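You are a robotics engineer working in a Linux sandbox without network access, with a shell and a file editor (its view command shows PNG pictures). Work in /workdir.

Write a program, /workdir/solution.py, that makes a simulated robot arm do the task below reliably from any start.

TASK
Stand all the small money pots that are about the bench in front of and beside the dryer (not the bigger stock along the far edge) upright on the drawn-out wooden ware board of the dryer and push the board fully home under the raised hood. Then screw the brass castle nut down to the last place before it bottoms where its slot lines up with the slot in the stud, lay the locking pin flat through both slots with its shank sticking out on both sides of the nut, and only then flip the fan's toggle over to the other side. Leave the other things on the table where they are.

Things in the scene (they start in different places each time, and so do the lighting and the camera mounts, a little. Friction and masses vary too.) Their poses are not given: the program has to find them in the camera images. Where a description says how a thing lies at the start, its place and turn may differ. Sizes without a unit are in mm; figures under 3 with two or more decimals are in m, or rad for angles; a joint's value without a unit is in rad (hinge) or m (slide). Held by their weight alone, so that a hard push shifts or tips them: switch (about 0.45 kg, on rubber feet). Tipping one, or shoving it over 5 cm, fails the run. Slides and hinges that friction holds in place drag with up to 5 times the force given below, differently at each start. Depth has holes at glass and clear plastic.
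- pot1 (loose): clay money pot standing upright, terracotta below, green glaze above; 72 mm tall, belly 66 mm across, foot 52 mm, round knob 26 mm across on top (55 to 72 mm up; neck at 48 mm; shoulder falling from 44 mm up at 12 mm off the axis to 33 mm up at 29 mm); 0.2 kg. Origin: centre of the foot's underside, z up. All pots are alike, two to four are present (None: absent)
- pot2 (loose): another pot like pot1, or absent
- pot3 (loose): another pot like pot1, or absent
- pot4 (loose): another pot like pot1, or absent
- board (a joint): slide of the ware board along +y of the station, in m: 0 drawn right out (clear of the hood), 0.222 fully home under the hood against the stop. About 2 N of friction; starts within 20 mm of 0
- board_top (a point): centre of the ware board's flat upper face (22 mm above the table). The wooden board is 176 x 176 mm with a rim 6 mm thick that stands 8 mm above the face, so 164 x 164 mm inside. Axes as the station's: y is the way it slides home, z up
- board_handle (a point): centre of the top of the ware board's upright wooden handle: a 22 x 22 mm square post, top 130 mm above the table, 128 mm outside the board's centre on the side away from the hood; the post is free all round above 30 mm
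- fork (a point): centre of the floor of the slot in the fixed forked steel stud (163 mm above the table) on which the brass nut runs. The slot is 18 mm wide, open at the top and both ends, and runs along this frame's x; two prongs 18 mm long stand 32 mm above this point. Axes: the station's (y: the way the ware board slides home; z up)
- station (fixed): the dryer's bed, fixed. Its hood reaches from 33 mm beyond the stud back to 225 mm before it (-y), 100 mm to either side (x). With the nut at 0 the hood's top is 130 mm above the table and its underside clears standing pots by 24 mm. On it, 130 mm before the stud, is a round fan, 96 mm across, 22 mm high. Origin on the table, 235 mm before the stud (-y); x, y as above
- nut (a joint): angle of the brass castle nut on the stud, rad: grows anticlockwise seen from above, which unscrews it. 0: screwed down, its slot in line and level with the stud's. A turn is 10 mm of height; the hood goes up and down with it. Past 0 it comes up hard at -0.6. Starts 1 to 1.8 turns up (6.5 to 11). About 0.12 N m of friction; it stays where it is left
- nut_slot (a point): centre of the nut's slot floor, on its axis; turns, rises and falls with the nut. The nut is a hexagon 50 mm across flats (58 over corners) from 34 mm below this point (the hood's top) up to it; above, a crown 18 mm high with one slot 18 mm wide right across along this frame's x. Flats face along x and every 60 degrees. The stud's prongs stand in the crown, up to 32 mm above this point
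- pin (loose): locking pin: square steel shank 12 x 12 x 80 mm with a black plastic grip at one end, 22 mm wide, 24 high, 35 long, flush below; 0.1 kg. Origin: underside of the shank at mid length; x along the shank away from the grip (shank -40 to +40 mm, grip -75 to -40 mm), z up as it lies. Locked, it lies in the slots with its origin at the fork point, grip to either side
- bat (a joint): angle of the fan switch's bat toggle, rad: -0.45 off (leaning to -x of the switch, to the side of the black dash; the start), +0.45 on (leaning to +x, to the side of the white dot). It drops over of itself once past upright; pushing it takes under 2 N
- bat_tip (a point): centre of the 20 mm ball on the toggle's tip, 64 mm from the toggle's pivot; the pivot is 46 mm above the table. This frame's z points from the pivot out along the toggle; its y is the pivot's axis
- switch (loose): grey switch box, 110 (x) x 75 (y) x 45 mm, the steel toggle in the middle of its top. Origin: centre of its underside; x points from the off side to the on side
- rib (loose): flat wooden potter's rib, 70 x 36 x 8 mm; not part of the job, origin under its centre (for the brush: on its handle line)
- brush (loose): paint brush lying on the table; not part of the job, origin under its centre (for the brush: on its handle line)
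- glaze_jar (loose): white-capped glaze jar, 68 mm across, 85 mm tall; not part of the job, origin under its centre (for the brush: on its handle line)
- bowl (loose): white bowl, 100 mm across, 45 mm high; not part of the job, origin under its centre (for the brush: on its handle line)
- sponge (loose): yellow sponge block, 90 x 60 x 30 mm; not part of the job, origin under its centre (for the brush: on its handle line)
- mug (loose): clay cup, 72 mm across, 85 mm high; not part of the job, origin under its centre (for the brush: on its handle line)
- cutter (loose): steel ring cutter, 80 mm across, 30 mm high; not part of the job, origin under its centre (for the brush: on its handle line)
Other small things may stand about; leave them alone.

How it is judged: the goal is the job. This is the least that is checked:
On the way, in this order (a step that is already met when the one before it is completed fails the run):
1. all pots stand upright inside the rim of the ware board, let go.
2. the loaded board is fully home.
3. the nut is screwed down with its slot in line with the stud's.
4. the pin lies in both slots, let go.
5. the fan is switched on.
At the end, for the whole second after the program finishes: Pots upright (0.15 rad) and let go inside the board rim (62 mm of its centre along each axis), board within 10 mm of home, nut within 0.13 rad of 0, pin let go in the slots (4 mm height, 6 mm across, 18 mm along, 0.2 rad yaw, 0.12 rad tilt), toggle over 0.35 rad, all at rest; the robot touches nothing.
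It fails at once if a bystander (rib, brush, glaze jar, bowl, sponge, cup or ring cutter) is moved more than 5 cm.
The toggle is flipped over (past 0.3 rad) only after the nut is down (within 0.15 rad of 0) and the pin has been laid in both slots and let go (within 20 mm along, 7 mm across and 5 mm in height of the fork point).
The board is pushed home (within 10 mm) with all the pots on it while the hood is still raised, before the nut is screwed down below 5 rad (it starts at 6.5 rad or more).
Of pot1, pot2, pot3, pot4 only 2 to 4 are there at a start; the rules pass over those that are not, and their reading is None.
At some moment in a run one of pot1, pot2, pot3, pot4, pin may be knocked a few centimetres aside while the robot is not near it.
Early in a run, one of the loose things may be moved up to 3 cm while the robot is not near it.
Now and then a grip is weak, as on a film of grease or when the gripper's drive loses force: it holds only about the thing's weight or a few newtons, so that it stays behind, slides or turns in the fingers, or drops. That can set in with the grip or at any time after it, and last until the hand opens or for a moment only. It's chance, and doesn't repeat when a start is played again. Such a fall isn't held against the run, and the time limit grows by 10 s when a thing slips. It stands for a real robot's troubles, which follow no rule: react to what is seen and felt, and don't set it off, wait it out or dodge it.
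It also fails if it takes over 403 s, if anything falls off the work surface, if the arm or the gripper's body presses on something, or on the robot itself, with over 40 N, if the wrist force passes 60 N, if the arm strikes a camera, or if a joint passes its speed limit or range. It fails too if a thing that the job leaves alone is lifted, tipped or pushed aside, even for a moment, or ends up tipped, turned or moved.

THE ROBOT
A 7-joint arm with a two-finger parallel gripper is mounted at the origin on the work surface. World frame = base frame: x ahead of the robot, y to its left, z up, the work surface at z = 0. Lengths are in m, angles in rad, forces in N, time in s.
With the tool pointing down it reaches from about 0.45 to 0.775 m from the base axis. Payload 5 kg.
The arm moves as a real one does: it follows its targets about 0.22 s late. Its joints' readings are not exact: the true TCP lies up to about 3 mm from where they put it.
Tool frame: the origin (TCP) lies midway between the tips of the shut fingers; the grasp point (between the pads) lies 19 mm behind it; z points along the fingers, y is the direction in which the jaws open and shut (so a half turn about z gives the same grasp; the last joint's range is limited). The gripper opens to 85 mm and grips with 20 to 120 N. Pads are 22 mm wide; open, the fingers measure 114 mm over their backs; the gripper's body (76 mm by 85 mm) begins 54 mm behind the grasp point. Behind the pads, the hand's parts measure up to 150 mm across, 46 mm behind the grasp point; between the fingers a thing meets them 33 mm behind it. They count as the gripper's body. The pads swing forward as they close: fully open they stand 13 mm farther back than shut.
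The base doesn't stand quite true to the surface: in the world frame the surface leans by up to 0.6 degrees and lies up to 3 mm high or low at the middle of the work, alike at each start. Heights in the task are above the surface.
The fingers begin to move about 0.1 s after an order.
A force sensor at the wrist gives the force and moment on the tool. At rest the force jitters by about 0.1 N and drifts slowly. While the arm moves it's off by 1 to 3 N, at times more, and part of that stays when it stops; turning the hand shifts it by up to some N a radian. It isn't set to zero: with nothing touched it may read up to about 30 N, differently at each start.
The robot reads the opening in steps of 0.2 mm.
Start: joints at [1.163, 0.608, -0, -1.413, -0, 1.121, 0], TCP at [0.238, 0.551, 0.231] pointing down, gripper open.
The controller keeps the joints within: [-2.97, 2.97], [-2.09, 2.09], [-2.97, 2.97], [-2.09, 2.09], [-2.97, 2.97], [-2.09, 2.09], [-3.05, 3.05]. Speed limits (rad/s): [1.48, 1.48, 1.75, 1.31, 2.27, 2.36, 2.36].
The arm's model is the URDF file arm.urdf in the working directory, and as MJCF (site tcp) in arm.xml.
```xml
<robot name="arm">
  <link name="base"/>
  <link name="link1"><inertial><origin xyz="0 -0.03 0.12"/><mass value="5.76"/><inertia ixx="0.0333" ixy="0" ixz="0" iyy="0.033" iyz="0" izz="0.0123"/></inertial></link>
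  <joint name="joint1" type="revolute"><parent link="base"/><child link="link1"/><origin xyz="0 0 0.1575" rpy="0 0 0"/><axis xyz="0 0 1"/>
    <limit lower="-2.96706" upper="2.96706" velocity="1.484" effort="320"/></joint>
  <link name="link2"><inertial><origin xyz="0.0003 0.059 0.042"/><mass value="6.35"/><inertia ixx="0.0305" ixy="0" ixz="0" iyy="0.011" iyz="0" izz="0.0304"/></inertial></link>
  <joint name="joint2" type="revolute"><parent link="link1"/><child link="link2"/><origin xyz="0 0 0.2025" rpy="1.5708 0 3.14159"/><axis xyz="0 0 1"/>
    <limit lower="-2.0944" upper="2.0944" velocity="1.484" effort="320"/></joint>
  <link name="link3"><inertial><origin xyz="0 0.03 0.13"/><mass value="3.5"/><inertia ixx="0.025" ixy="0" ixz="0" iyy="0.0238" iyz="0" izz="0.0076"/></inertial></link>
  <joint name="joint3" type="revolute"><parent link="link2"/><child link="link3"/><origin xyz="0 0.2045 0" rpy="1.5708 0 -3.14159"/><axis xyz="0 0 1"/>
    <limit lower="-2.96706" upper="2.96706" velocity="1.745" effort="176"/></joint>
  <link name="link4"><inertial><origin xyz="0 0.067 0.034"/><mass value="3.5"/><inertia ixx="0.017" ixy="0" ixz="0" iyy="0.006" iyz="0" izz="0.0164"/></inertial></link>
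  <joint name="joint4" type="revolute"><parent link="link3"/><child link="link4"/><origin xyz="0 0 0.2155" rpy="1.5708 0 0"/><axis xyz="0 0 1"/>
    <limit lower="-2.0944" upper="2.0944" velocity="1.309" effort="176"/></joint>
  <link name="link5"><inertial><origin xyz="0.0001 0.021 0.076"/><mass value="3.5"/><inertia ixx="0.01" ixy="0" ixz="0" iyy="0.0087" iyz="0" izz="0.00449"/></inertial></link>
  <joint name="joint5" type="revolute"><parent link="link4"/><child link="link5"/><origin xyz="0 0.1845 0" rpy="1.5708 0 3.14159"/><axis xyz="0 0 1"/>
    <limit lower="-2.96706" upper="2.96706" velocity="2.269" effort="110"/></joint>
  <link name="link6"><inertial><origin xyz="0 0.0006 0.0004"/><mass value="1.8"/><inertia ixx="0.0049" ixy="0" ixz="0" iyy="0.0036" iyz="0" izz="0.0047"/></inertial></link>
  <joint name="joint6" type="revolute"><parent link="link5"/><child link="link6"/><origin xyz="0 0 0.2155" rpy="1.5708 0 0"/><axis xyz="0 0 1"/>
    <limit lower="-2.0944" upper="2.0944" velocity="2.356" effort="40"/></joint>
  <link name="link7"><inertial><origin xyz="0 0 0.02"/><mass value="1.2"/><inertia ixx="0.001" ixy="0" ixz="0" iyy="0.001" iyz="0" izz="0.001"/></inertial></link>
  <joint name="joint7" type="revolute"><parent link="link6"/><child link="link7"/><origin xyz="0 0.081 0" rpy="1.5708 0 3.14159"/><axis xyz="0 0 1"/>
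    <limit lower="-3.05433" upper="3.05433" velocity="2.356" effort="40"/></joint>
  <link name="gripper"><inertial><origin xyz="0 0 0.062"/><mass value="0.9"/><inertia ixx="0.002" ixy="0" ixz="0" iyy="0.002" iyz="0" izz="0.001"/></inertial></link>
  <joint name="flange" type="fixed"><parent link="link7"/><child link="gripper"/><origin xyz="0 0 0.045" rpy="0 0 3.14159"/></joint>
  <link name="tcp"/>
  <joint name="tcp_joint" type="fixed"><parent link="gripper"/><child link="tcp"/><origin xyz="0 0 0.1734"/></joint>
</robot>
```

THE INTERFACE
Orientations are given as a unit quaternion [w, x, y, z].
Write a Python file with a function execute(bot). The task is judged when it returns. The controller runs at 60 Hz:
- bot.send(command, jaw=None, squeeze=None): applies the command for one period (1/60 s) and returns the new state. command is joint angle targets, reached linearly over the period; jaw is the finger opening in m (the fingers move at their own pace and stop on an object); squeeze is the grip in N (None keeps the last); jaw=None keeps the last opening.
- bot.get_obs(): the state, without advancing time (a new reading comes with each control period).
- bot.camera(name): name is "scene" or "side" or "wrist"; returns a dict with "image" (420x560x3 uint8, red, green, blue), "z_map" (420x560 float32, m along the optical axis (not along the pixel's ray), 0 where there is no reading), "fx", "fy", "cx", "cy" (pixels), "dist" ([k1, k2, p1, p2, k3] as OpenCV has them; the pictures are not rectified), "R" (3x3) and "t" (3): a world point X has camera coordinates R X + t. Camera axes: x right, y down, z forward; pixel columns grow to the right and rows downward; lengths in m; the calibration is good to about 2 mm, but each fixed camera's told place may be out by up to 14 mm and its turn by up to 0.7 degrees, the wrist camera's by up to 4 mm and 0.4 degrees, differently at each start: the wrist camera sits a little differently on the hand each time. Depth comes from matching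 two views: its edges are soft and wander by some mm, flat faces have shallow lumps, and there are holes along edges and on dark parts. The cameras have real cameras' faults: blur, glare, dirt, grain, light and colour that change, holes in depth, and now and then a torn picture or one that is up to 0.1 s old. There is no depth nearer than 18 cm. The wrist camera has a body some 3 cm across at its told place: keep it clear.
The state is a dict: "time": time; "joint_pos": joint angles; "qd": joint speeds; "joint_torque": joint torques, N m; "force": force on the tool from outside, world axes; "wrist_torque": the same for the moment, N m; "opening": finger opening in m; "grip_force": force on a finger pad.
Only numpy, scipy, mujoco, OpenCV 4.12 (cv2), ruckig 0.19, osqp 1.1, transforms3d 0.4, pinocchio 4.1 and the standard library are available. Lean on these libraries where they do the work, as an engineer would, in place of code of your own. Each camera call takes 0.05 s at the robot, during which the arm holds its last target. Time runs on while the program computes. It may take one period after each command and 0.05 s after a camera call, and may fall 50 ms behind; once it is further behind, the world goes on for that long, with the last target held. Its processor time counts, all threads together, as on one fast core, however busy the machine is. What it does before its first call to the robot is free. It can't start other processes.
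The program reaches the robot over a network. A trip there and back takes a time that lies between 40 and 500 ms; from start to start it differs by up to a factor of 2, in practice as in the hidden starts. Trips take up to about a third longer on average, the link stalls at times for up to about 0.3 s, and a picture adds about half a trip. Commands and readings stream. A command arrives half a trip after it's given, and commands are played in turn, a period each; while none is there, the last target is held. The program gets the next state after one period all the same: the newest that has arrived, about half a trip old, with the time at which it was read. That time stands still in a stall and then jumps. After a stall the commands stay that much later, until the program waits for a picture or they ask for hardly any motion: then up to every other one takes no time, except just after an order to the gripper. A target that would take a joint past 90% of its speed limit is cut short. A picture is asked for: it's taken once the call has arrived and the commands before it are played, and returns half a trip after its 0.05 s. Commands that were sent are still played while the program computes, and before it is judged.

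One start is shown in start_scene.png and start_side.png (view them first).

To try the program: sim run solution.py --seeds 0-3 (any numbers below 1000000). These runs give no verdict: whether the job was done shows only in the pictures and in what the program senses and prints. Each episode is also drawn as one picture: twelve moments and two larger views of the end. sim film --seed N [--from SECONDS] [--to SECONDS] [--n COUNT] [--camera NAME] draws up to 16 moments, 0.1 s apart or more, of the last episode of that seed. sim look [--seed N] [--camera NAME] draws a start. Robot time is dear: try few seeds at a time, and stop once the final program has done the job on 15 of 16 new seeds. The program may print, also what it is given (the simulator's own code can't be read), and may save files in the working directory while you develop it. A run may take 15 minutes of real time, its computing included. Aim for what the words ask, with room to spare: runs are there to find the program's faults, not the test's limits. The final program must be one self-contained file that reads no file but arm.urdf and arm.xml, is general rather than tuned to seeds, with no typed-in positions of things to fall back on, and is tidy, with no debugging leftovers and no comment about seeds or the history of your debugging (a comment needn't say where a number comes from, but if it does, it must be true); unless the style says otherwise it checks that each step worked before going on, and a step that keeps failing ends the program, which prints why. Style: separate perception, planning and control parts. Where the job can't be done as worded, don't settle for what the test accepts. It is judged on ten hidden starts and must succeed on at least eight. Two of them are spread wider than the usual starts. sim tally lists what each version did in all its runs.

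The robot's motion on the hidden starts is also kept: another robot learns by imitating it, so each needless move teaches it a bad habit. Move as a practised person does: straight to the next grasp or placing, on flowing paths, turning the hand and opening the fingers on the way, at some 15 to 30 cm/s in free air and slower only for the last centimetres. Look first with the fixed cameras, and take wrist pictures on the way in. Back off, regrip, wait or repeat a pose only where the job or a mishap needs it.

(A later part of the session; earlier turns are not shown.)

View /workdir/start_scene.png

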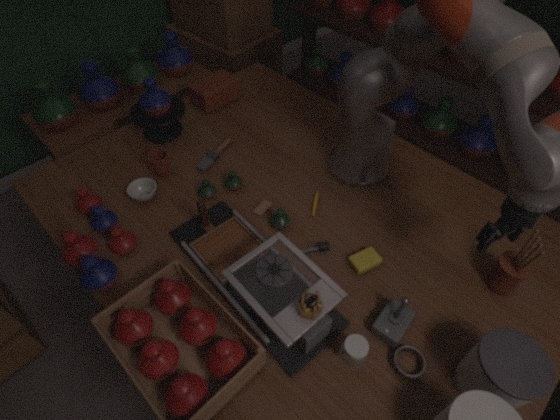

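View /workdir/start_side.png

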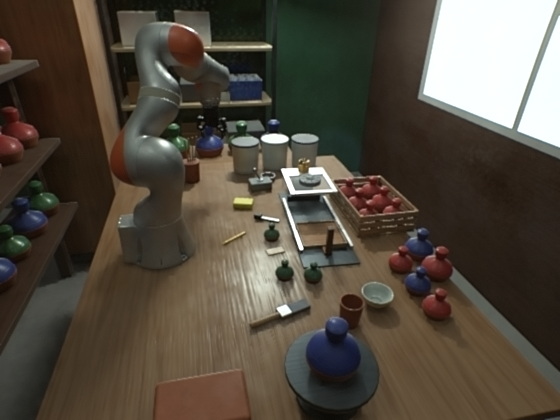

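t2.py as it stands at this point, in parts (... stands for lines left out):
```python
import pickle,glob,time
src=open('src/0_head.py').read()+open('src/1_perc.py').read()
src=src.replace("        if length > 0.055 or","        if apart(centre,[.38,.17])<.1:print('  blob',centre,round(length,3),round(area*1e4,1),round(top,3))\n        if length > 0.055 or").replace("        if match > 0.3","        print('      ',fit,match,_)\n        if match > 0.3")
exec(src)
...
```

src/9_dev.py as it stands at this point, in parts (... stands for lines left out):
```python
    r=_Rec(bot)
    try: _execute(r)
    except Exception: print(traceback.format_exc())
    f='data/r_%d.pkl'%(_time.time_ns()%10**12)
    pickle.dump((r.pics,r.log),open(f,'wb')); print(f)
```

```bash
cd /workdir; python3 - <<'E'
from ed import *
# ---------------- perception
span(1,"def find_nut(view, dryer):","def pot_tilt",'''def find_nut(view, dryer):
    """The centre of the nut's slot floor and the nut's angle (0 when screwed down), or None.

    The slot gives the angle to within half turns; the hood's height above the table says how many.
    """
    hood = view.band(HOOD_TOP - 0.005, HOOD_TOP + 0.03) & view.around(dryer.pose, 0.07) & ~view.around(dryer.pose, 0.04)
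    if hood.sum() < 300:
        return None
    lift = np.median(view.height[hood]) - HOOD_TOP
    floor = FORK_FLOOR + lift
    prongs = view.around(dryer.pose, 0.018) & (view.height > floor + 0.003)
    points = thin(view.points[view.around(dryer.pose, 0.038) & view.band(floor - 0.026, floor + 0.024) & ~prongs], 700)
    if len(points) < 300:
        return None
    starts = [[*centre, floor, yaw, 0, 0] for centre in (dryer.pose[:2], outline(points)[0])
              for yaw in np.arange(0, np.pi, np.pi / 24)]
    fit, share = fit_shape(nut_shape, points, starts, [0, 1, 2, 3], (0.002, 0.0007), refine=3)
    mismatch = wrap(fit[3] - dryer.yaw - lift / NUT_LEAD, np.pi)
    if share < 0.8 or abs(mismatch) > 1.1:
        return None
    return np.r_[fit[:2], fit[2] + view.table_z(fit)], lift / NUT_LEAD + mismatch


''')
span(1,"def pin_match(","def pin_in_slot",'''def pin_match(points, area, grey, pin, slack):
    """How much of a pin at this pose is seen, less what is seen that speaks against it: about 1 at best."""
    axis, level = rotation(pin)[:, 0], to_world(pin, [0, 0, 0.006])
    middle = level[2] + (points - level) @ axis * axis[2]
    high, low = points[:, 2] > middle, points[:, 2] < middle - 0.003
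    distance = pin_shape(to_local(pin, np.c_[points[:, :2], np.maximum(points[:, 2], middle)]))
    on = high & (np.abs(distance) < slack)
    beside = high & grey & (distance > slack + 0.001) & (distance < slack + 0.008)
    through = low & (distance < -0.002)
    return (area[on].sum() - area[beside].sum() - 2 * area[through].sum()) / 0.0017


# Roll and pitch of the pin at rest: upright, on either side, upside down.
PIN_UPRIGHT = [(0.0, 0.0)]
PIN_ANY_WAY = [(0.0, 0.0), (np.pi / 2, 0.06), (-np.pi / 2, 0.06), (np.pi, 0.15)]


def _pin_grips(view):
    """Where the pin's grip may be, as (x, y, top height): dark, flat-topped bumps of its size."""
    height = cv2.medianBlur(np.where(view.valid, view.height, 0).astype(np.float32), 5)
    near = view.solid & view.around((0, 0), 0.82)
    size = int(0.05 / np.sqrt(np.median(view.area[near]))) | 1
    ground = cv2.morphologyEx(height, cv2.MORPH_OPEN, np.ones((size, size), np.uint8))
    dark = near & (height - ground > 0.015) & (view.height > 0.015) & (view.shade < -0.1)
    if view.fixed:
        dark &= view.height < 0.04
    else:
        dark &= view.grey & (cv2.morphologyEx(height, cv2.MORPH_GRADIENT, np.ones((3, 3), np.uint8)) < 0.002)
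    for blob, area in view.blobs(dark, 0.006 if view.fixed else 0.002)[:25]:
        top = np.percentile(blob[:, 2], 85)
        crest = blob[blob[:, 2] > top - 0.005]
        centre = np.median(crest[:, :2], axis=0)
        if np.percentile(apart(crest, centre), 75) < 0.025 and area > 1e-4 and top < (0.032 if view.fixed else 0.22):
            yield np.r_[centre, top]


def find_pins(view, attitudes=PIN_UPRIGHT):
    """Poses at which the pin may lie, as (match, pose), best first."""
    found = []
    for grip in _pin_grips(view):
        mask = view.solid & view.around(grip, 0.115) & (view.height < grip[2] + 0.03)
        stride = max(1, mask.sum() // 6000)
        points, grey = view.points[mask][::stride].astype(float), view.grey[mask][::stride]
        areas = view.area[mask][::stride] * stride
        high = points[:, 2] > grip[2] - 0.019
        sample = thin(points[high], 600)
        for roll, pitch in attitudes:
            starts = [make_pose([*grip[:2], 0.012 if view.fixed else grip[2] - 0.012], yaw, pitch, roll)
                      for yaw in np.arange(40) * np.pi / 20]
            starts = [np.r_[to_world(start, -PIN_GRIP), start[3:]] for start in starts]
            fit = max(starts, key=lambda s: np.sum(np.abs(pin_shape(to_local(s, sample))) < 0.003 + view.noise))
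            own = points[high & (pin_shape(to_local(fit, points)) < 0.008 + view.noise)]
            if len(own) < 20:
                continue
            free = [0, 1, 3] if view.fixed else [0, 1, 2, 3] + [4] * (len(attitudes) > 1)
            fit, _ = fit_shape(pin_shape, thin(own, 500), [fit], free, (0.002 + view.noise, view.noise))
            match = pin_match(points, areas, grey, fit, 0.001 + 1.25 * view.noise)
            if view.fixed:
                # Too coarse to rule out the end of something longer or wider, so ask for bare table round it.
                around = view.valid & view.around(grip, 0.13)
                gap = pin_shape(to_local(fit, view.points[around] * [1, 1, 0] + [0, 0, 0.006]))
                match -= 3 * np.mean(((view.height[around] > 0.007) & view.grey[around])[(gap > 0.01) & (gap < 0.03)])
            if match > (0.1 if view.fixed else 0.45):
                found.append((match, raised(fit, view.table_z(fit))))
    return sorted(found, key=lambda item: -item[0])


def find_ball(view, place):
    """The centre of the toggle's ball near a place, with its height above the table, or None."""
    points = view.points[view.around(place, 0.05) & view.solid & (view.height > 0.09) & (view.height < 0.125)]
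    if len(points) < (4 if view.fixed else 60):
        return None
    cap = points[points[:, 2] > np.percentile(points[:, 2], 90) - 0.008]
    start = make_pose(np.median(cap, axis=0) - [0, 0, 0.007])
    if view.fixed:
        return start[:3]
    fit, share = fit_shape(lambda p: np.linalg.norm(p, axis=1) - BALL_RADIUS, thin(cap, 200), [start], [0, 1, 2])
    return fit[:3] if share > 0.7 else None


def find_switch(view):
    """The switch's pose, or None.  Its box looks the same both ways round: x points away from the ball."""
    for points, _ in view.blobs(view.band(SWITCH_TOP - 0.006, SWITCH_TOP + 0.006), 0.005)[:10]:
        centre, length, width, along = outline(points)
        if not (0.09 < length < 0.135 and 0.06 < width < 0.10):
            continue
        ball = find_ball(view, centre)
        if ball is None:
            continue
        along += np.pi * ((ball[:2] - centre) @ heading(along)[:2] > 0)
        if not view.fixed:
            centre = ball[:2] - bat_tip(-BAT_THROW)[0] * heading(along)[:2]
        return make_pose([*centre, view.table_z(centre)], along)
    return None


''')
span(1,"def switch_shape","def thin(","")
# ---------------- planning
span(2,"def hand_points(","def carried(",'''def hand_points(opening):
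    """Points on the hand's underside, in the frame of its pose."""
    half = opening / 2
    # A finger from its tip upwards: half width, distance out from the pad, height.
    finger = [(0.011, 0.0, 0.0), (0.011, 0.004, 0.0), (0.011, 0.008, 0.0), (0.012, 0.012, 0.014), (0.013, 0.015, 0.017),
              (0.014, 0.020, 0.034), (0.014, 0.027, 0.041), (0.014, 0.033, 0.047),
              (0.014, max(0.033, 0.070 - half), 0.084), (0.020, 0.012 - half, 0.052)]
    fingers = [(across * x, side * (half + y), z)
               for x, y, z in finger for across in (-1, -0.5, 0, 0.5, 1) for side in (-1, 1)]
    body = [ring(0.043, 0.073, 16), ring(0.025, 0.073, 8), ring(0.055, 0.170, 12), ring(0.085, 0.235, 12)]
    camera = [ring(0.022, 0.123, 8, (0.067, 0.009)), ring(0.022, 0.160, 8, (0.067, 0.009))]
    return np.vstack([fingers, *body, *camera])


POT_POINTS = np.vstack([ring(0.026, 0.0, 14), ring(0.012, 0.0, 5), ring(POT_RADIUS, 0.014, 18), ring(0.030, 0.032, 12)])
PIN_POINTS = np.array([(x, y, z) for x in np.linspace(-0.075, 0.04, 12) for y in (-0.009, 0.009) for z in (0, 0.012)])


class HeightMap:
    """The top of what stands on each cell of a square grid."""

    def __init__(self, corner, cell, top):
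        self.corner, self.cell, self.top = np.asarray(corner), cell, top

    def cells(self, points):
        index = ((points[..., :2] - self.corner) / self.cell).astype(int)
        return tuple(np.clip(index[..., axis], 0, self.top.shape[axis] - 1) for axis in (0, 1))

    def gaps(self, poses, body):
        """For each pose, how far the body's lowest point stays above what is beneath it."""
        points = body @ np.swapaxes(rotation(poses), -1, -2) + poses[..., None, :3]
        return (points[..., 2] - self.top[self.cells(points)]).min(axis=-1)


def neighbours(view, pin):
    """A fine map, from one wrist view, of whatever stands close round the pin."""
    points = view.points[view.solid & view.around(pin, 0.16)] + [0, 0, view.table_z(pin)]
    floor = to_world(pin, PIN_POINTS)[:, 2].min()
    points = points[(points[:, 2] > floor + 0.004) & (pin_shape(to_local(pin, points)) > 0.005)]
    near = HeightMap(pin[:2] - 0.18, 0.0015, np.full((240, 240), -1, np.float32))
    np.maximum.at(near.top, near.cells(points), points[:, 2])
    # Close the holes, drop stray points and leave a margin.
    near.top = cv2.morphologyEx(near.top, cv2.MORPH_CLOSE, np.ones((5, 5), np.uint8))
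    near.top = cv2.morphologyEx(near.top, cv2.MORPH_OPEN, np.ones((2, 2), np.uint8))
    near.top = cv2.dilate(near.top, cv2.getStructuringElement(cv2.MORPH_ELLIPSE, (5, 5)))
    return near


class Bench:
    """What is known of the things on the bench, and the paths that keep clear of them."""

    def __init__(self, dryer):
        self.dryer = dryer
        self.pots = []
        self.clutter = HeightMap((-0.3, -0.9), 0.005, np.zeros((260, 360), np.float32))
        index = np.dstack(np.mgrid[:260, :360])
        self.centres = np.dstack([(index + 0.5) * self.clutter.cell + self.clutter.corner, self.clutter.top])

    def add_view(self, view):
        """Enter everything but the dryer and the pots, which are mapped from their shapes."""
        slack = 0.012 if view.fixed else 0.0
        points = view.points[view.band(-0.02, 0.215) & ~view.around((0, 0), 0.2)][::1 if view.fixed else 2]
        heights = np.where(points[:, 2] > 0.005 + slack / 2, points[:, 2], 0)
        heights[self.dryer.covers(points, 0.006 + slack)] = 0
        for pot in self.pots:
            heights[apart(points, belly(pot)) < 0.037 + slack] = 0
            heights[apart(points, knob(pot)) < 0.02] = 0
        seen = np.full_like(self.clutter.top, -1)
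        np.maximum.at(seen, self.clutter.cells(points), heights)
        if view.fixed:
            self.clutter.top = np.maximum(self.clutter.top, cv2.dilate(seen, np.ones((5, 5), np.uint8)))
        else:
            self.clutter.top = np.where(seen >= 0, seen, self.clutter.top)

    def shift(self, offset):
        """Move everything that has been entered so far."""
        self.pots = [pot + offset for pot in self.pots]
        self.clutter.top = np.roll(self.clutter.top, np.round(offset[:2] / self.clutter.cell).astype(int), (0, 1))

    def clear_away(self, points):
        """Forget the clutter at the points of a thing that is about to be picked up."""
        gone = np.zeros(self.clutter.top.shape, np.uint8)
        gone[self.clutter.cells(points)] = 1
        self.clutter.top[cv2.dilate(gone, np.ones((5, 5), np.uint8)) > 0] = 0

    def forget(self, pot):
        self.pots = [other for other in self.pots if other is not pot]

    def table_z(self, places):
        return self.dryer.pose[2] + (places[..., :2] - self.dryer.pose[:2]) @ self.dryer.slope

    def terrain(self, without=None):
        """World z of the top of everything but the pot `without`, grown sideways by one cell."""
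        dryer, height = self.dryer, self.clutter.top.copy()
        x, y, _ = np.moveaxis(to_local(dryer.pose, self.centres), 2, 0)
        side, off_board, hood = np.abs(x), np.abs(y - dryer.board), HOOD_TOP + dryer.lift
        track = (side < 0.108) & (y > -0.46) & (y < 0)
        for inside, top in [((side < 0.108) & (y > -0.535) & (y < 0.065), 0.008),
                            (track, BOARD_FACE),
                            (track & ((side > 0.082) | (off_board > 0.082)), 0.032),
                            ((side < 0.013) & (np.abs(y - dryer.board + HANDLE_OFFSET) < 0.013), HANDLE_TOP),
                            ((side < 0.102) & (y > -0.227) & (y < 0.048), hood),
                            (np.hypot(x, y + 0.130) < 0.05, hood + 0.022),
                            (np.hypot(x, y) < 0.03, max(hood + 0.052, FORK_FLOOR + 0.032))]:
            height[inside] = np.maximum(height[inside], top)
        height += self.table_z(self.centres)
        for pot in self.pots:
            if pot is without:
                continue
            standing = [(belly(pot), POT_RADIUS, 0.012), (belly(pot), 0.024, 0.022), (knob(pot), 0.014, 0.009)]
            tipped = [(belly(pot), POT_RADIUS + 0.003, POT_RADIUS), (knob(pot), 0.016, 0.013)]
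            for centre, radius, top in standing if pot_tilt(pot) < 0.4 else tipped:
                inside = apart(self.centres, centre) < radius
                height[inside] = np.maximum(height[inside], centre[2] + top)
        return HeightMap(self.clutter.corner, self.clutter.cell, cv2.dilate(height, np.ones((3, 3), np.uint8)))

    def lifted_clear(self, pose, body):
        """The pose, raised if need be until the body is clear."""
        return raised(pose, max(0.0, CLEARANCE + 0.004 - self.terrain().gaps(pose, body)))

    def route(self, start, goal, body, rise=0.0, drop=0.0, detours=False):
        """The cheapest clear path that leaves upwards by `rise` and comes down at least by `drop`."""
        terrain = self.terrain()
        line = (goal - start)[:2]
        across = np.r_[-line[1], line[0], 0, 0, 0, 0] / max(np.linalg.norm(line), 1e-6)
        vias = [None]
        if detours:
            vias += [start + share * (goal - start) + offset * across
                     for share in (0.4, 0.7) for offset in (-0.11, -0.055, 0.055, 0.11)]
        lowest = min(start[2] + rise, goal[2] + drop)
        options = []
        for level, via in itertools.product(np.arange(lowest, 0.42, 0.015), vias):
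            up, down = raised(start, max(rise, level - start[2])), raised(goal, max(drop, level - goal[2]))
            middle = [] if via is None else [raised(via, (up[2] + down[2]) / 2 - via[2])]
            waypoints = np.array([start, up, *middle, down, goal])
            options.append((path_steps(waypoints).sum() + 2 * level, waypoints))
        for _, waypoints in sorted(options, key=lambda option: option[0]):
            poses = smooth_path(waypoints, 0.008)
            # The ends are close to things on purpose, so the way straight up and down from them is not checked.
            free = np.all([np.linalg.norm((poses - end) * [1, 1, 0, 0.08, 0.08, 0.08], axis=1) > 0.003
                           for end in (start, goal)], axis=0)
            if not free.any() or terrain.gaps(poses[free], body).min() > CLEARANCE:
                return smooth_path(waypoints)
        raise StepFailed(f"no clear path to {np.round(goal[:3], 3)}")


def cheapest(options):
    """The plan of the cheapest of some (cost, plan) pairs, or None if there are none."""
    return min(options, key=lambda option: option[0], default=(0, None))[1]


''')
span(2,"# --- Pots","# --- Nut and pin",'''def moved_with(hand, thing, to):
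    """Where the hand must be for the thing that it holds to come to the pose `to`."""
    turn = rotation(to) @ rotation(thing).T
    angles = Rotation.from_matrix(turn @ rotation(hand)).as_euler("ZYX")
    angles[0] = hand[3] + wrap(angles[0] - hand[3])
    return np.r_[to[:3] + turn @ (hand[:3] - thing[:3]), angles]


def free_places(bench, terrain, centre, radii):
    """Places on the table round a centre, nearest first, with the table's height."""
    for radius in radii:
        for place in ring(radius, 0.0, 12 if radius else 1, centre):
            if not bench.dryer.covers(place, 0.02):
                yield np.r_[place[:2], bench.table_z(place)]


# --- Pots

POT_JAW = 0.048
KNOB_REACH = 0.014      # how far the fingertips pass the middle of the knob
BOARD_SLOTS = [(0.040, 0.040), (0.040, -0.040), (-0.040, 0.040), (-0.040, -0.040)]
TURNS = np.arange(-12, 13) * np.pi / 12


def is_loaded(pot, dryer):
    x, y, z = to_local(dryer.pose, pot[:3])
    return max(abs(x), abs(y - dryer.board)) < 0.056 and abs(z - BOARD_FACE) < 0.006 and pot_tilt(pot) < 0.1


def board_slots(dryer):
    return [dryer.point(x, dryer.board + y, BOARD_FACE) for x, y in BOARD_SLOTS]


def free_slots(bench):
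    """The places on the board that have room for a pot, nearest to the robot first."""
    free = [slot for slot in board_slots(bench.dryer)
            if all(apart(slot, belly(pot)) > 2 * POT_RADIUS + 0.004 for pot in bench.pots)]
    return sorted(free, key=lambda slot: np.hypot(*slot[:2]))


def waiting_pots(bench):
    """The pots still to be moved: those not on the board, and any on it that leave them no room."""
    dryer = bench.dryer
    waiting = [pot for pot in bench.pots if not is_loaded(pot, dryer)]
    if len(free_slots(bench)) < len(waiting):
        waiting += [pot for pot in bench.pots
                    if is_loaded(pot, dryer) and apart(np.array(board_slots(dryer)), pot).min() > 0.009]
    return waiting


def knob_pose(pot, yaw, pitch=0.0, reach=KNOB_REACH):
    """The hand's pose that holds a pot's knob between the pads."""
    pose = make_pose(knob(pot), yaw, pitch)
    return np.r_[to_world(pose, [0, 0, -reach]), pose[3:]]


def plan_knob_grasp(bench, pot, yaw_now, turn_cost=1.0):
    """The grasp on a standing pot's knob that needs little turn and lean and leaves the hand room."""
    terrain, hand, options = bench.terrain(without=pot), hand_points(POT_JAW + 0.01), []
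    for turn in TURNS:
        pose = leaned(knob_pose(pot, yaw_now + turn))
        if pose is not None:
            pose = knob_pose(pot, pose[3], pose[4] + 0.02 * np.sign(pose[4]))
            cramped = max(0.0, 0.015 - terrain.gaps(pose, hand))
            if reachable(pose) and cramped < 0.02:
                options.append((turn_cost * abs(turn) + 6 * abs(pose[4]) + 300 * cramped, pose))
    if not options:
        raise StepFailed("a pot stands where the hand cannot get at it")
    return cheapest(options)


def plan_set_down(bench, grasp, pot, slot):
    """The hand's pose that stands the held pot on a place, turned so that the hand has room."""
    terrain, hand, options = bench.terrain(), hand_points(POT_JAW + 0.016), []
    lowest = to_world(pot, POT_POINTS)[:, 2].min()
    foot = to_local(grasp, np.r_[belly(pot)[:2], lowest])
    for turn in TURNS:
        pose = grasp + [0, 0, 0, turn, 0, 0]
        pose[:3] += slot - to_world(pose, foot)
        if reachable(pose):
            options.append((abs(turn) + 300 * max(0.0, 0.02 - terrain.gaps(pose, hand)), pose))
    if not options:
        raise StepFailed("the board is out of reach")
    return cheapest(options)


''')
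span(2,"def plan_pin_grasp(",None,'''@dataclass
class PinGrasp:
    pose: np.ndarray
    jaw: float          # opening on the way in
    width: float        # of the pin between the pads
    pin: np.ndarray     # the pin's pose once the pads have centred it
    on_grip: bool


def pin_grasps(pin):
    """Grasps across the pin, with the shank under the wrist camera, from the best to the worst."""
    on_side = abs(np.sin(pin[5])) > 0.7
    for along in (PIN_GRIP[0], -0.052, -0.063, -0.048, -0.068, -0.022, -0.01, 0.002, 0.014, 0.026, 0.036):
        on_grip = along < -0.04
        middle = to_world(pin, [along, 0, 0.012 if on_grip else 0.006])
        width = (0.024 if on_side else PIN_GRIP_WIDTH) if on_grip else 0.012
        yaw = nearest_yaw(middle, pin[3])
        least = leaned(make_pose(middle, yaw))
        if least is None:
            continue
        leans = least[4] + 0.02 * np.sign(least[4]) + np.array([0, -0.2, 0.2, -0.4])
        for pitch, (left, right) in itertools.product(leans, [(0.011, 0.011), (0.006, 0.006), (0.0035, 0.008), (0.008, 0.0035)]):
            pose = make_pose(middle + (left - right) / 2 * heading(yaw + np.pi / 2), yaw, pitch)
            centred = np.r_[pin[:3] + pose[:3] - middle, yaw, pin[4:]]
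            depth = (0.008 if on_grip else 0.0035) - PAD_HALF * abs(np.sin(pitch))
            pose[:3] -= depth * rotation(pose)[:, 2] / np.cos(pitch)
            if reachable(pose):
                yield PinGrasp(pose, width + left + right, width, centred, on_grip)


def plan_pin_grasp(bench, pin, near):
    """The best grasp on the pin that touches none of its neighbours."""
    terrain = bench.terrain()
    for grasp in pin_grasps(pin):
        hand = hand_points(grasp.jaw)
        if near.gaps(grasp.pose, hand) > 0.002 and terrain.gaps(grasp.pose, hand[hand[:, 2] > 0.06]) > 0.004:
            return grasp
    raise StepFailed("the pin lies where the fingers cannot get round it")


def plan_pin_clearing(bench, grasp):
    """The hand's pose that lays the held pin on the nearest patch of table with room for a grasp on its grip."""
    terrain, hand = bench.terrain(), hand_points(0.06)
    for place in free_places(bench, terrain, grasp.pin, (0.025, 0.04, 0.06, 0.09, 0.13, 0.18)):
        pin = np.r_[place + [0, 0, 0.001 + grasp.pin[2] - to_world(grasp.pin, PIN_POINTS)[:, 2].min()], grasp.pin[3:]]
        pose, later = moved_with(grasp.pose, grasp.pin, pin), next(pin_grasps(pin), None)
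        if (later is not None and np.linalg.norm(wrist_centre(pose)) > LEAST_REACH and terrain.gaps(pin, PIN_POINTS) > -0.002
                and min(terrain.gaps(pose, hand), terrain.gaps(later.pose, hand)) > 0):
            return pose, pin
    raise StepFailed("there is no room to lay the pin down")


''')
sub(1,"def pot_tilt(pot):",'''def belly(pot):
    return to_world(pot, [0, 0, 0.022])


def knob(pot):
    return to_world(pot, [0, 0, KNOB_HEIGHT])


def pot_tilt(pot):''')
s=open('src/1_perc.py').read()
s=s.replace("        belly = to_world(fit, [0, 0, 0.022])\n","").replace("and belly[2] <","and belly(fit)[2] <").replace("    knob = points[points[:, 2] > peak","    top = points[points[:, 2] > peak").replace("apart(points, knob)","apart(points, top)").replace("*knob[:2]","*top[:2]")
open('src/1_perc.py','w').write(s)
# ---------------- control
open('src/3_ctrl.py','a').write('''class GripWatch:
    """Follows the gripper's readings while a thing is held."""

    def __init__(self, arm, width, squeeze):
        self.arm, self.squeeze = arm, squeeze
        self.width = arm.grip_width()
        self.force = None
        self.slipped = False
        self.lost_at = None if abs(self.width - width) < 0.005 else arm.tcp()

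    @property
    def lost(self):
        return self.lost_at is not None

    def __call__(self, state):
        """Whether the thing has gone from the fingers.  Any change in the grip force counts as a slip."""
        self.force = state["grip_force"] if self.force is None else self.force
        self.slipped |= abs(state["grip_force"] - self.force) > 0.06 * self.squeeze or self.force < 0.7 * self.squeeze
        if not self.lost and state["opening"] < self.width - 0.005:
            self.lost_at = self.arm.tcp()
        return self.lost


''')
E
cat > src/4_job.py <<'E'
# =============================================================================
# The job
# =============================================================================

POT_SQUEEZE = 20
NUT_SQUEEZE = 40
PIN_SQUEEZE = 40
NUT_JAW = 0.074
PIN_JAW = 0.044


class Job:
    def __init__(self, bot, kinematics):
        self.arm = Arm(bot, kinematics)
        self.bench = None
        self.pin_guesses = []
        self.switch = None
        self.fork = None        # pose of the floor of the stud's slot
        self.pots_due = 2       # at least so many pots must end up on the board
        self.rise = 0.0         # how far the hand must go straight up before it moves on

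    def run(self):
        self.survey()
        self.load_pots()
        self.push_board()
        self.screw_nut()
        self.lock_nut()
        self.switch_on()

    @property
    def dryer(self):
        return self.bench.dryer

    def say(self, text):
        print(f"{self.arm.state['time']:6.1f} s  {text}")

    def travel(self, goal, jaw):
        """Take the empty hand to a pose in free air, setting the fingers on the way."""
        body = np.vstack([hand_points(self.arm.jaw), hand_points(jaw)])
        path = self.bench.route(self.arm.pose, self.bench.lifted_clear(goal, body), body, rise=self.rise)
        self.arm.follow(path, leave=0.08 if self.rise else CRUISE, jaw=jaw, jaw_after=0.8 * self.rise)
        self.rise = 0.0

    def descend(self, pose, straight, jaw=None, arrive=0.05):
        """Go from above a thing down to a pose at it; False if the hand met something on the way."""
        above = raised(pose, min(straight, max(self.arm.pose[2] - pose[2], 0.0)))
        self.rise = straight
        return self.arm.move(above, pose, jaw=jaw, arrive=arrive, stop=self.arm.force_change(12))

    def look(self, find, tries=3):
        """Take wrist pictures until `find` makes something of one; returns its result or None."""
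        for attempt in range(tries):
            result = find(self.arm.wrist_view(0.25 if attempt == 0 else 0.05))
            if result is not None:
                return result
        return None

    # --- First look

    def survey(self):
        """Find everything roughly with the fixed cameras."""
        for _ in range(4):
            scene, side = self.arm.fixed_view("scene"), self.arm.fixed_view("side")
            if self.arm.mount is None:
                self.arm.wrist_view(0.0)
            dryer = find_dryer(scene) or find_dryer(side)
            if dryer is None:
                continue
            self.bench = Bench(dryer)
            self.spot_pin_and_switch(scene)
            self.spot_pots([scene, side])
            if self.bench.pots:
                self.bench.add_view(scene)
                self.say(f"found the dryer and {len(self.bench.pots)} pots")
                return
        raise StepFailed("the fixed cameras do not show the dryer and its pots")

    def spot_pin_and_switch(self, view):
        # Of two poor matches, the one nearer to the stud is tried first.
        found = sorted(find_pins(view), key=lambda item: apart(item[1], self.dryer.pose) - item[0])
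        self.pin_guesses = [pin for _, pin in found if not self.dryer.covers(pin[:3])][:3]
        switch = find_switch(view)
        self.switch = self.switch if switch is None else switch

    def spot_pots(self, views):
        """Add the pots that the fixed cameras show about the bench."""
        for view in views:
            for pot in find_pots(view):
                known = self.bench.pots + ([] if self.switch is None else [self.switch])
                if not self.dryer.covers(pot[:3], 0.01) and all(apart(pot, other) > 0.06 for other in known):
                    self.bench.pots.append(make_pose([*pot[:2], 0.0]))

    # --- Pots

    def update_pots(self, view):
        """Bring the pots and the map up to date from a wrist view; returns the pots that it shows."""
        seen, kept = find_pots(view), []
        for pot in self.bench.pots:
            here = view.solid & view.around(belly(pot), 0.035)
            gone = view.area[here].sum() > 0.003 and np.ptp(np.percentile(view.height[here], [2, 98])) < 0.014
            if not gone and all(apart(belly(pot), belly(other)) > 0.05 for other in seen):
                kept.append(pot)
        self.bench.pots = kept + seen
        self.bench.add_view(view)
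        return seen

    def look_at_board(self, jaw, first=False):
        """Measure the dryer and the pots on its board from above."""
        before = self.dryer
        self.travel(make_pose(before.point(-0.035, before.board - 0.01, 0.235), before.yaw), jaw)

        def measure(view):
            dryer = fit_dryer(view, before)
            if dryer is None:
                return None
            if first:
                # What the fixed cameras got wrong about the dryer they got wrong about the rest too.
                error = (dryer.pose - before.pose) * [1, 1, 0, 0, 0, 0]
                self.bench.shift(error)
                self.pin_guesses = [pin + error for pin in self.pin_guesses]
                self.switch = None if self.switch is None else self.switch + error
            self.bench.dryer = dryer
            # Only pots that this view shows on the board count as being there.
            self.bench.pots = [pot for pot in self.bench.pots if not is_loaded(pot, before)]
            return self.update_pots(view)

        if self.look(measure) is None:
            raise StepFailed("the wrist camera does not show the ware board")

    def load_pots(self):
        self.look_at_board(JAW_OPEN if self.arm.mount is None else POT_JAW, first=True)
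        searches = 0
        for _ in range(18):
            waiting = waiting_pots(self.bench)
            if waiting:
                centre = self.dryer.point(0, self.dryer.board, 0)
                self.load_pot(min(waiting, key=lambda pot: apart(pot, centre)))
                continue
            self.look_at_board(0.0)
            if len(self.bench.pots) < 4 and not waiting_pots(self.bench):
                self.spot_pots([self.arm.fixed_view("scene"), self.arm.fixed_view("side")])
            if waiting_pots(self.bench):
                continue
            if len(self.bench.pots) >= self.pots_due:
                self.say(f"{len(self.bench.pots)} pots stand on the board")
                return
            searches += 1
            if searches > 2:
                raise StepFailed("a pot is missing")
            if searches == 2:
                self.search(lambda view: (self.update_pots(view), waiting_pots(self.bench) or None)[1])
        raise StepFailed("the pots keep failing to end up on the board")

    def search(self, find, near=None):
        """Look down from high up round the dryer until `find` makes something of a picture."""
        places = [self.dryer.point(x, y, 0.3) for x, y in
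                  [(-0.2, 0.2), (-0.2, -0.1), (-0.2, -0.4), (-0.15, -0.65), (0.03, -0.6), (0.03, -0.3), (0.03, 0.1)]]
        while places:
            place = places.pop(int(np.argmin(apart(np.array(places), self.arm.pose))))
            pose = leaned(make_pose(place, np.arctan2(place[1], place[0])))
            if pose is not None:
                self.travel(pose, self.arm.jaw)
                result = self.look(find, 1)
                if result is not None:
                    return result
        return None

    def inspect_pot(self, guess):
        """Go above a pot and measure it; None if there is no pot about there that needs moving."""
        def nearest(view):
            seen = [pot for pot in self.update_pots(view) if apart(belly(pot), belly(guess)) < 0.1]
            return min(seen, key=lambda pot: apart(belly(pot), belly(guess)), default=None)

        standing = make_pose([*belly(guess)[:2], max(belly(guess)[2] - 0.03, 0.0)])
        hover = raised(plan_knob_grasp(self.bench, guess if pot_tilt(guess) < 0.1 else standing, self.arm.pose[3],
                                       strict=False), 0.085)
        self.travel(hover, POT_JAW)
        pot = self.look(nearest, 2)
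        if pot is None:
            self.travel(raised(hover, 0.12), POT_JAW)
            if self.look(nearest, 2) is None:
                self.say("there is no pot where one was expected")
                self.bench.forget(guess)
            return None
        for _ in range(5):
            if pot_tilt(pot) < 0.1:
                break
            # A tipped pot may still be rolling or rocking.
            before, pot = pot, self.look(nearest, 2)
            if pot is None or np.linalg.norm(knob(pot) - knob(before)) < 0.002:
                break
        if pot is None or apart(belly(pot), belly(guess)) > 0.045:
            return None
        return pot if any(pot is other for other in waiting_pots(self.bench)) else None

    def load_pot(self, guess):
        """Try to bring one pot to the board."""
        arm, bench = self.arm, self.bench
        pot = self.inspect_pot(guess)
        if pot is None:
            return
        self.pots_due = max(self.pots_due, 1 + sum(is_loaded(p, self.dryer) for p in bench.pots if p is not pot))
        if pot_tilt(pot) > 0.45:
            self.stand_pot_up(pot)
            return
        grasp = plan_knob_grasp(bench, pot, arm.pose[3], turn_cost=3.0)
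        if not self.descend(grasp, 0.05):
            return
        arm.start_closing(POT_SQUEEZE)
        bench.forget(pot)
        bench.clear_away(to_world(pot, POT_POINTS))
        # The far places are filled first, so that no pot has to pass over another.
        slots = free_slots(bench)[:1 + len(waiting_pots(bench))]
        if not slots:
            raise StepFailed("there is no room left on the board")
        goal = plan_set_down(bench, grasp, pot, slots[-1] + [0, 0, 0.0015])
        body = np.vstack([hand_points(KNOB_WIDTH), carried(grasp, pot, POT_POINTS)])
        path = bench.route(grasp, goal, body, rise=0.045, drop=0.04, detours=True)
        watch = self.carry_down(path, GripWatch(arm, KNOB_WIDTH, POT_SQUEEZE))
        arm.release(POT_JAW)
        if watch.lost:
            self.say("the pot slipped from the fingers")
            self.expect_pot(watch.lost_at)
        else:
            self.say("set a pot on the board" + " after a slip" * watch.slipped)
            bench.pots.append(make_pose(slots[-1]))

    def expect_pot(self, place):
        height = BOARD_FACE if self.dryer.covers(place, -0.01) else 0.0
        self.bench.pots.append(make_pose([*place[:2], self.bench.table_z(place) + height + 0.007]))

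    def carry_down(self, path, watch):
        """Carry a held pot along a path that sets it down.  One that has slipped hangs lower and is felt down."""
        arm, goal = self.arm, path[-1]
        touched = arm.force_change(20)

        def stop(state):
            close = apart(arm.pose, goal) < 0.02 and arm.pose[2] < goal[2] + 0.035
            return watch(state) or (close and (watch.slipped or touched(state)))

        if not watch.lost and not arm.follow(path, leave=0.08, arrive=GENTLE, stop=stop) and not watch.lost:
            arm.move(raised(goal, min(0.014, arm.pose[2] - goal[2])), arrive=0.02, stop=watch)
            arm.hold(0.1)
            touched = arm.force_change(4)
            arm.move(goal, speed=0.006, stop=lambda state: watch(state) or touched(state))
        return watch

    def stand_pot_up(self, pot):
        raise StepFailed(f"lying pot {pot}")

    # --- Board

    def push_board(self):
        """Push the handle with the side of the shut fingers until the stop is felt."""
        arm, dryer = self.arm, self.dryer
        yaw = nearest_yaw(dryer.pose, dryer.yaw + np.pi / 2)
        along = heading(yaw)

        def behind_handle(board):
            return make_pose(dryer.point(0, board - HANDLE_OFFSET - HANDLE_HALF - PAD_HALF, HANDLE_TOP - 0.024), yaw)

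        if not arm.move(raised(behind_handle(dryer.board - 0.02), 0.06), behind_handle(dryer.board - 0.008),
                        arrive=0.06, stop=arm.force_change(15)):
            raise StepFailed("the fingers met something behind the board's handle")
        blocked = arm.force_change(34)
        for _ in range(3):
            if arm.move(behind_handle(BOARD_HOME - 0.002), speed=0.16, leave=0.03, arrive=0.02, stop=blocked):
                drag = arm.force() @ along
                arm.move(behind_handle(BOARD_HOME + 0.007), speed=0.0025, stop=lambda _: arm.force() @ along < drag - 5)
            short = (behind_handle(BOARD_HOME)[:3] - arm.tcp()) @ along
            arm.move(arm.pose - np.r_[0.006 * along, 0, 0, 0])
            if abs(short) < 0.005:
                self.bench.dryer, self.bench.pots, self.rise = replace(dryer, board=BOARD_HOME), [], 0.04
                self.say(f"the board is home {short:.4f}")
                return
        raise StepFailed("the board does not go home")

    # --- Nut

    def look_at_nut(self, yaw, jaw):
        """Measure the nut from above; returns its angle."""
        self.travel(make_pose(self.dryer.point(0, 0, 0.26) - 0.015 * heading(yaw), yaw), jaw)
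        found = self.look(lambda view: find_nut(view, self.dryer), 4)
        if found is None:
            raise StepFailed("the wrist camera does not show the nut")
        centre, angle = found
        self.say(f"nut {centre} {angle} {self.fork} {self.dryer}")
        # Once the axis has been felt, that is better than any picture of it.
        axis = centre[:2] if self.fork is None else self.fork[:2]
        self.fork = make_pose([*axis, centre[2] - angle * NUT_LEAD], self.dryer.yaw)
        self.bench.dryer = replace(self.dryer, pose=np.r_[centre[:2], self.dryer.pose[2:]], lift=angle * NUT_LEAD)
        return angle

    def turn_nut(self, angle):
        """Turn the nut from `angle` to 0, giving up as soon as a stroke does not go as planned."""
        arm = self.arm

        def on_flats(yaw, nut_angle):
            return make_pose(self.fork[:3] + [0, 0, nut_angle * NUT_LEAD - 0.014], yaw)

        for stroke, (yaw, turn) in enumerate(plan_strokes(self.dryer, angle, arm.pose[3])):
            grip = on_flats(yaw, angle)
            if not (arm.move(grip) if stroke else self.descend(grip, 0.06)):
                return
            arm.hold(0.05)
            strained, twist = arm.force_change(42), arm.state["wrist_torque"][2]
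            arm.start_closing(NUT_SQUEEZE)
            width = arm.grip_width()
            follower = AxisFollower(arm.kinematics, grip)

            def stop(state):
                riding_up = state["opening"] > width + 0.002
                return riding_up or strained(state) or abs(state["wrist_torque"][2] - twist) > 1.8

            angle += turn
            turned = abs(width - NUT_FLATS) < 0.003 and arm.move(on_flats(yaw + turn, angle), steer=follower, stop=stop)
            arm.release(NUT_JAW)
            self.say(f"stroke {turn} {width} {follower.circle * 1000}")
            if not turned:
                self.say("the fingers slipped on the nut")
                return
            self.fork[:2] += follower.circle[:2]

    def screw_nut(self):
        outward = np.arctan2(self.dryer.pose[1], self.dryer.pose[0])
        angle = self.look_at_nut(outward + 2.2, NUT_JAW)
        for _ in range(6):
            self.turn_nut(angle)
            angle = self.look_at_nut(self.dryer.yaw, NUT_JAW)
            if abs(angle) < 0.07:
                self.say("the nut is down with its slot in line")
                return
        raise StepFailed("the nut does not come into line")

    # --- Pin

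    def inspect_pin(self, guess, attitudes):
        """Go above the pin and measure it; returns its pose and the view, or None."""
        def best(view):
            self.bench.add_view(view)
            found = find_pins(view, attitudes) or find_pins(view, PIN_ANY_WAY)
            return (found[0][1], view) if found else None

        def above(pin, height):
            grip = to_world(pin, PIN_GRIP)
            yaw = nearest_yaw(grip, pin[3])
            pose = leaned(make_pose(grip - [0, 0, 0.008], yaw))
            if pose is None:
                raise StepFailed("the pin is out of reach")
            # Keep the grip and what is round it out of the fingers' shadow.
            aim = make_pose(grip + height * rotation(pose)[:, 2] - 0.02 * heading(yaw), yaw, pose[4])
            return leaned(aim) if leaned(aim) is not None else raised(pose, height)

        for _ in range(3):
            self.travel(above(guess, 0.12), PIN_JAW)
            found = self.look(best, 2)
            if found is None:
                self.travel(above(guess, 0.25), PIN_JAW)
                found = self.look(best, 2)
                if found is None:
                    return None
            pin = found[0]
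            if in_plain_sight(found[1], to_world(pin, PIN_GRIP), 0.03) and abs(wrap(pin[3] - self.arm.pose[3])) < 1:
                break
            guess = pin
        return found

    def find_pin(self, attitudes):
        """Try the places where the pin is thought to be, then the fixed camera again, then a search."""
        for stage in range(3):
            if stage == 1:
                self.spot_pin_and_switch(self.arm.fixed_view("scene"))
            if stage == 2:
                found = self.search(lambda view: find_pins(view, PIN_ANY_WAY) or None)
                self.pin_guesses = [found[0][1]] if found else []
            while self.pin_guesses:
                found = self.inspect_pin(self.pin_guesses.pop(0), attitudes)
                if found is not None:
                    return found
        raise StepFailed("the pin cannot be found")

    def lock_nut(self):
        for attempt in range(8):
            pin, view = self.find_pin(PIN_ANY_WAY if attempt else PIN_UPRIGHT)
            self.bench.clear_away(to_world(pin, PIN_POINTS))
            grasp = plan_pin_grasp(self.bench, pin, neighbours(view, pin))
            self.say(f"pin {pin} {grasp.pose} {grasp.jaw} {grasp.on_grip}")
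            self.pin_guesses = [pin]
            if not self.descend(grasp.pose, 0.06, grasp.jaw, arrive=0.04):
                continue
            self.arm.start_closing(PIN_SQUEEZE)
            if not grasp.on_grip:
                self.say("the pin's grip is hemmed in: moving the pin by its shank")
                self.put_pin_down(grasp, *plan_pin_clearing(self.bench, grasp))
            elif abs(wrap(pin[5])) > 0.7:
                self.say("the pin has fallen over: rolling it upright")
                self.roll_pin(grasp)
            elif self.lay_pin(grasp):
                self.say("the pin lies in both slots")
                return
        raise StepFailed("the pin does not stay in the slots")

    def pin_path(self, grasp, goal, rise, drop=0.0):
        body = np.vstack([hand_points(grasp.width), carried(grasp.pose, grasp.pin, PIN_POINTS)])
        return self.bench.route(grasp.pose, goal, body, rise=rise, drop=drop)

    def pin_fell(self, watch):
        self.say("the pin slipped from the fingers")
        top = self.bench.terrain()
        self.pin_guesses = [make_pose([*watch.lost_at[:2], top.top[top.cells(watch.lost_at)]], self.arm.pose[3])]
        self.pin_guesses[0][:3] += 0.03 * heading(self.arm.pose[3])
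        self.rise = 0.02

    def put_pin_down(self, grasp, goal, pin):
        path = self.pin_path(grasp, goal, 0.035, 0.035)
        watch = GripWatch(self.arm, grasp.width, PIN_SQUEEZE)
        if not watch.lost:
            self.arm.follow(path, leave=0.06, arrive=0.025, stop=watch)
        self.arm.release(grasp.jaw)
        self.pin_guesses = [pin]
        if watch.lost:
            self.pin_fell(watch)

    def roll_pin(self, grasp):
        raise StepFailed(f"rolled pin {grasp}")

    def lay_pin(self, grasp):
        """Carry the gripped pin to the nut and lay it in the slots; returns whether it is seen to lie there."""
        arm = self.arm
        # The grip may be to either side; the side that needs less turn is taken.
        target = self.fork + [0, 0, 0.001, np.pi * (np.cos(grasp.pose[3] - self.fork[3]) < -0.3), 0, 0]
        laid = moved_with(grasp.pose, grasp.pin, target)
        laid[3] = nearest_yaw(laid, laid[3])
        path = self.pin_path(grasp, raised(laid, 0.075), 0.06)
        watch = GripWatch(arm, grasp.width, PIN_SQUEEZE)
        if not watch.lost and arm.follow(path, leave=0.08, stop=watch):
            level = self.look(lambda view: pin_held_level(view, raised(target, 0.075)) or None, 2)
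            if watch(arm.state) or level:
                touched = arm.force_change(20)
                watch.lost or arm.move(laid, speed=0.15, arrive=0.02, stop=lambda state: watch(state) or touched(state))
            else:
                self.say("the pin has turned in the fingers: laying it down again")
                self.drag_pin_flat(grasp, watch)
                if not watch.lost:
                    return False
        arm.release(PIN_JAW if arm.pose[2] > 0.05 else grasp.jaw)
        if watch.lost:
            self.pin_fell(watch)
            return False
        self.rise = 0.05
        self.travel(make_pose(target[:3] + [0, 0, 0.1] - 0.065 * heading(laid[3]), laid[3]), PIN_JAW)
        pin = self.look(lambda view: pin_in_slot(view, target), 2)
        self.say(f"laid {pin is not None and (1000 * to_local(target, pin[:3]), pin[3:] - target[3:])} slip {watch.slipped}")
        self.pin_guesses = [target if pin is None else pin]
        if pin is None:
            return False
        error = np.r_[to_local(self.fork * [1, 1, 1, 0, 1, 1] + [0, 0, 0, target[3], 0, 0], pin[:3]), pin[3:5] - target[3:5]]
        return bool(np.all(np.abs(error) < [0.012, 0.005, 0.003, 0.15, 0.08]))

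    def drag_pin_flat(self, grasp, watch):
        """Put a pin that hangs from the fingers back where it lay, drawing it backwards as its tip lands."""
        arm = self.arm
        above = grasp.pose + np.r_[0.05 * heading(grasp.pose[3]), 0, 0, 0] + [0, 0, 0.12, 0, 0, 0]
        body = np.vstack([hand_points(grasp.width), ring(0.02, -0.1, 8)])
        if arm.follow(self.bench.route(arm.pose, self.bench.lifted_clear(above, body), body), stop=watch):
            touched = arm.force_change(15)
            arm.move(raised(grasp.pose, 0.04), raised(grasp.pose, 0.006), speed=0.08, arrive=0.03,
                     stop=lambda state: watch(state) or touched(state))
        arm.release(grasp.jaw)

    # --- Switch

    def switch_on(self):
        """Push the toggle's ball over with the side of the shut fingers."""
        def beside_toggle(x, height):
            place = to_world(self.switch, [x, 0, height])
            yaw = nearest_yaw(place, self.switch[3])
            pose = leaned(make_pose(place, yaw))
            if pose is None:
                raise StepFailed("the switch is out of reach")
            return pose

        def pushing(angle, gap=0.0):
            return beside_toggle(bat_tip(angle)[0] - BALL_RADIUS - PAD_HALF - gap, 0.096)

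        found = None
        if self.switch is not None:
            self.travel(beside_toggle(-0.05, 0.21), 0.0)
            found = self.look(find_switch)
        self.switch = self.search(find_switch) if found is None else found
        if self.switch is None:
            raise StepFailed("the switch cannot be found")
        for _ in range(3):
            start = pushing(-BAT_THROW, 0.014)
            if apart(self.arm.pose, start) > 0.06:
                self.travel(raised(start, 0.08), 0.0)
            self.arm.move(raised(start, 0.035), start, pushing(0.2), speed=0.2, arrive=0.0, stop=self.arm.force_change(10))
            self.arm.move(beside_toggle(-0.03, 0.19), leave=0.08)
            ball = self.look(lambda view: find_ball(view, self.switch))
            self.say(f"switch {self.switch} {ball is not None and to_local(self.switch, ball)}")
            if ball is not None and to_local(self.switch, ball)[0] > bat_tip(0.3)[0]:
                self.say("the fan is on")
                return
        raise StepFailed("the toggle does not go over")


def execute(bot):
    job = Job(bot, Kinematics())
    try:
        job.run()
    except StepFailed as reason:
        print(f"Stopped: {reason}.")
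E
python3 - <<'E'
from ed import *
sub(4,"speed=0.2, arrive=0.0,","speed=0.2, arrive=0.02,")
sub(2,"def plan_knob_grasp(bench, pot, yaw_now, turn_cost=1.0):","def plan_knob_grasp(bench, pot, yaw_now, turn_cost=1.0, strict=True):")
sub(2,"if reachable(pose) and cramped < 0.02:","if reachable(pose) and (cramped < 0.02 or not strict):")
sub(1,"def pin_in_slot(",'''def in_plain_sight(view, place, radius):
    """Whether a wrist view shows all that is within a radius of a place, clear of the fingers."""
    cols, rows = project(view.shot, ring(radius, place[2], 8, place)).T
    return cols.min() > 0 and cols.max() < view.valid.shape[1] and rows.min() > 0 and rows.max() < FINGER_ROW


def pin_in_slot(''')
sub(1,"def wrist_mount_error","FINGER_ROW = 255        # the fingers hide the wrist picture below about this row\n\n\ndef wrist_mount_error")
s=open('src/2_plan.py').read();a=s.index("def ring(");b=s.index("def hand_points");r=s[a:b];open('src/2_plan.py','w').write(s[:a]+s[b:]);open('src/0_head.py','a').write(r)
s=open('src/1_perc.py').read().replace("* 1e-3\n\n\nFINGER_ROW","* 1e-3\nFINGER_ROW");open('src/1_perc.py','w').write(s)
E
cat > src/9_dev.py <<'E'


import pickle, time as _time, traceback
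np.set_printoptions(precision=4, suppress=True, linewidth=200)
class _Rec:
    def __init__(s, bot):
        s.b=bot; s.n=0; s.name='data/r_%d.pkl'%(_time.time_ns()%10**12); s.f=open(s.name,'wb'); print(s.name); s.hook=None
    def get_obs(s): return s.b.get_obs()
    def send(s,q,jaw=None,squeeze=None):
        if s.hook: jaw,squeeze=s.hook(jaw,squeeze)
        o=s.b.send(q,jaw,squeeze); pickle.dump(('s',(np.array(q),jaw,o)),s.f); s.n+=1
        if s.n%6==0: s.f.flush()
        return o
    def camera(s,n):
        c=s.b.camera(n); pickle.dump(('c',(n,c,s.n,s.b.get_obs())),s.f); s.f.flush(); return c
_execute=execute
def execute(bot):
    r=_Rec(bot)
    try: _execute(r)
    except Exception: print(traceback.format_exc())
    r.f.flush()
E
python3 - <<'E'
s=open('/workdir/go.sh').read()
s=s.replace("    if m and f: os.rename(f.group(0),'data/run%s.pkl'%m.group(1))","""    if m and f:
        import pickle
        L={'s':[],'c':[]};h=open(f.group(0),'rb')
        try:
            while True: k,v=pickle.load(h);L[k].append(v)
        except Exception: pass
        pickle.dump((L['c'],L['s']),open('data/run%s.pkl'%m.group(1),'wb'));os.remove(f.group(0))""")
open('/workdir/go.sh','w').write(s)
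E
cat src/[0-4]_*.py > solution.py; cat > t3.py <<'E'
from rp import *
for s,ids in((3,(13,14)),(0,(12,)),(2,(11,)),(4,(13,))):
    pics,log,view,e=load(s);dr=find_dryer(view(0));dr=fit_dryer(view(3),dr);dr.lift=0
    for i in ids:
        v=view(i);t=time.process_time();r=find_pins(v);t1=time.process_time();r2=find_pins(v,PIN_ANY_WAY);t2=time.process_time();print(s,i,r,'\n   ',r2,t1-t,t2-t1)
        if r:
            b=Bench(dr);b.add_view(v);pin=r[0][1];b.clear_away(to_world(pin,PIN_POINTS));t=time.process_time();g=plan_pin_grasp(b,pin,neighbours(v,pin));print('   ',g,time.process_time()-t,in_plain_sight(v,to_world(pin,PIN_GRIP),.03))
            if not g.on_grip: print(plan_pin_clearing(b,g))
    if s!=3:
        print(find_switch(view(len(pics)-2)),find_switch(view(len(pics)-1)))
    rng=np.random.default_rng(0);v=view(3);out=[]
    for k in range(12):
        g=replace(dr,pose=dr.pose+np.r_[rng.uniform(-.02,.02,2),0,rng.uniform(-.03,.03),0,0],board=dr.board+rng.uniform(-.012,.012),lift=.014+rng.uniform(-.004,.004));r=fit_dryer(v,g)
        out.append([np.nan]*5 if r is None else np.r_[(r.pose-dr.pose)[[0,1,3]],r.board-dr.board,r.lift]*1000)
    print(np.array(out).T.round(1))
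E
python3 t3.py; python3 t1.py | cut -c1-150
```

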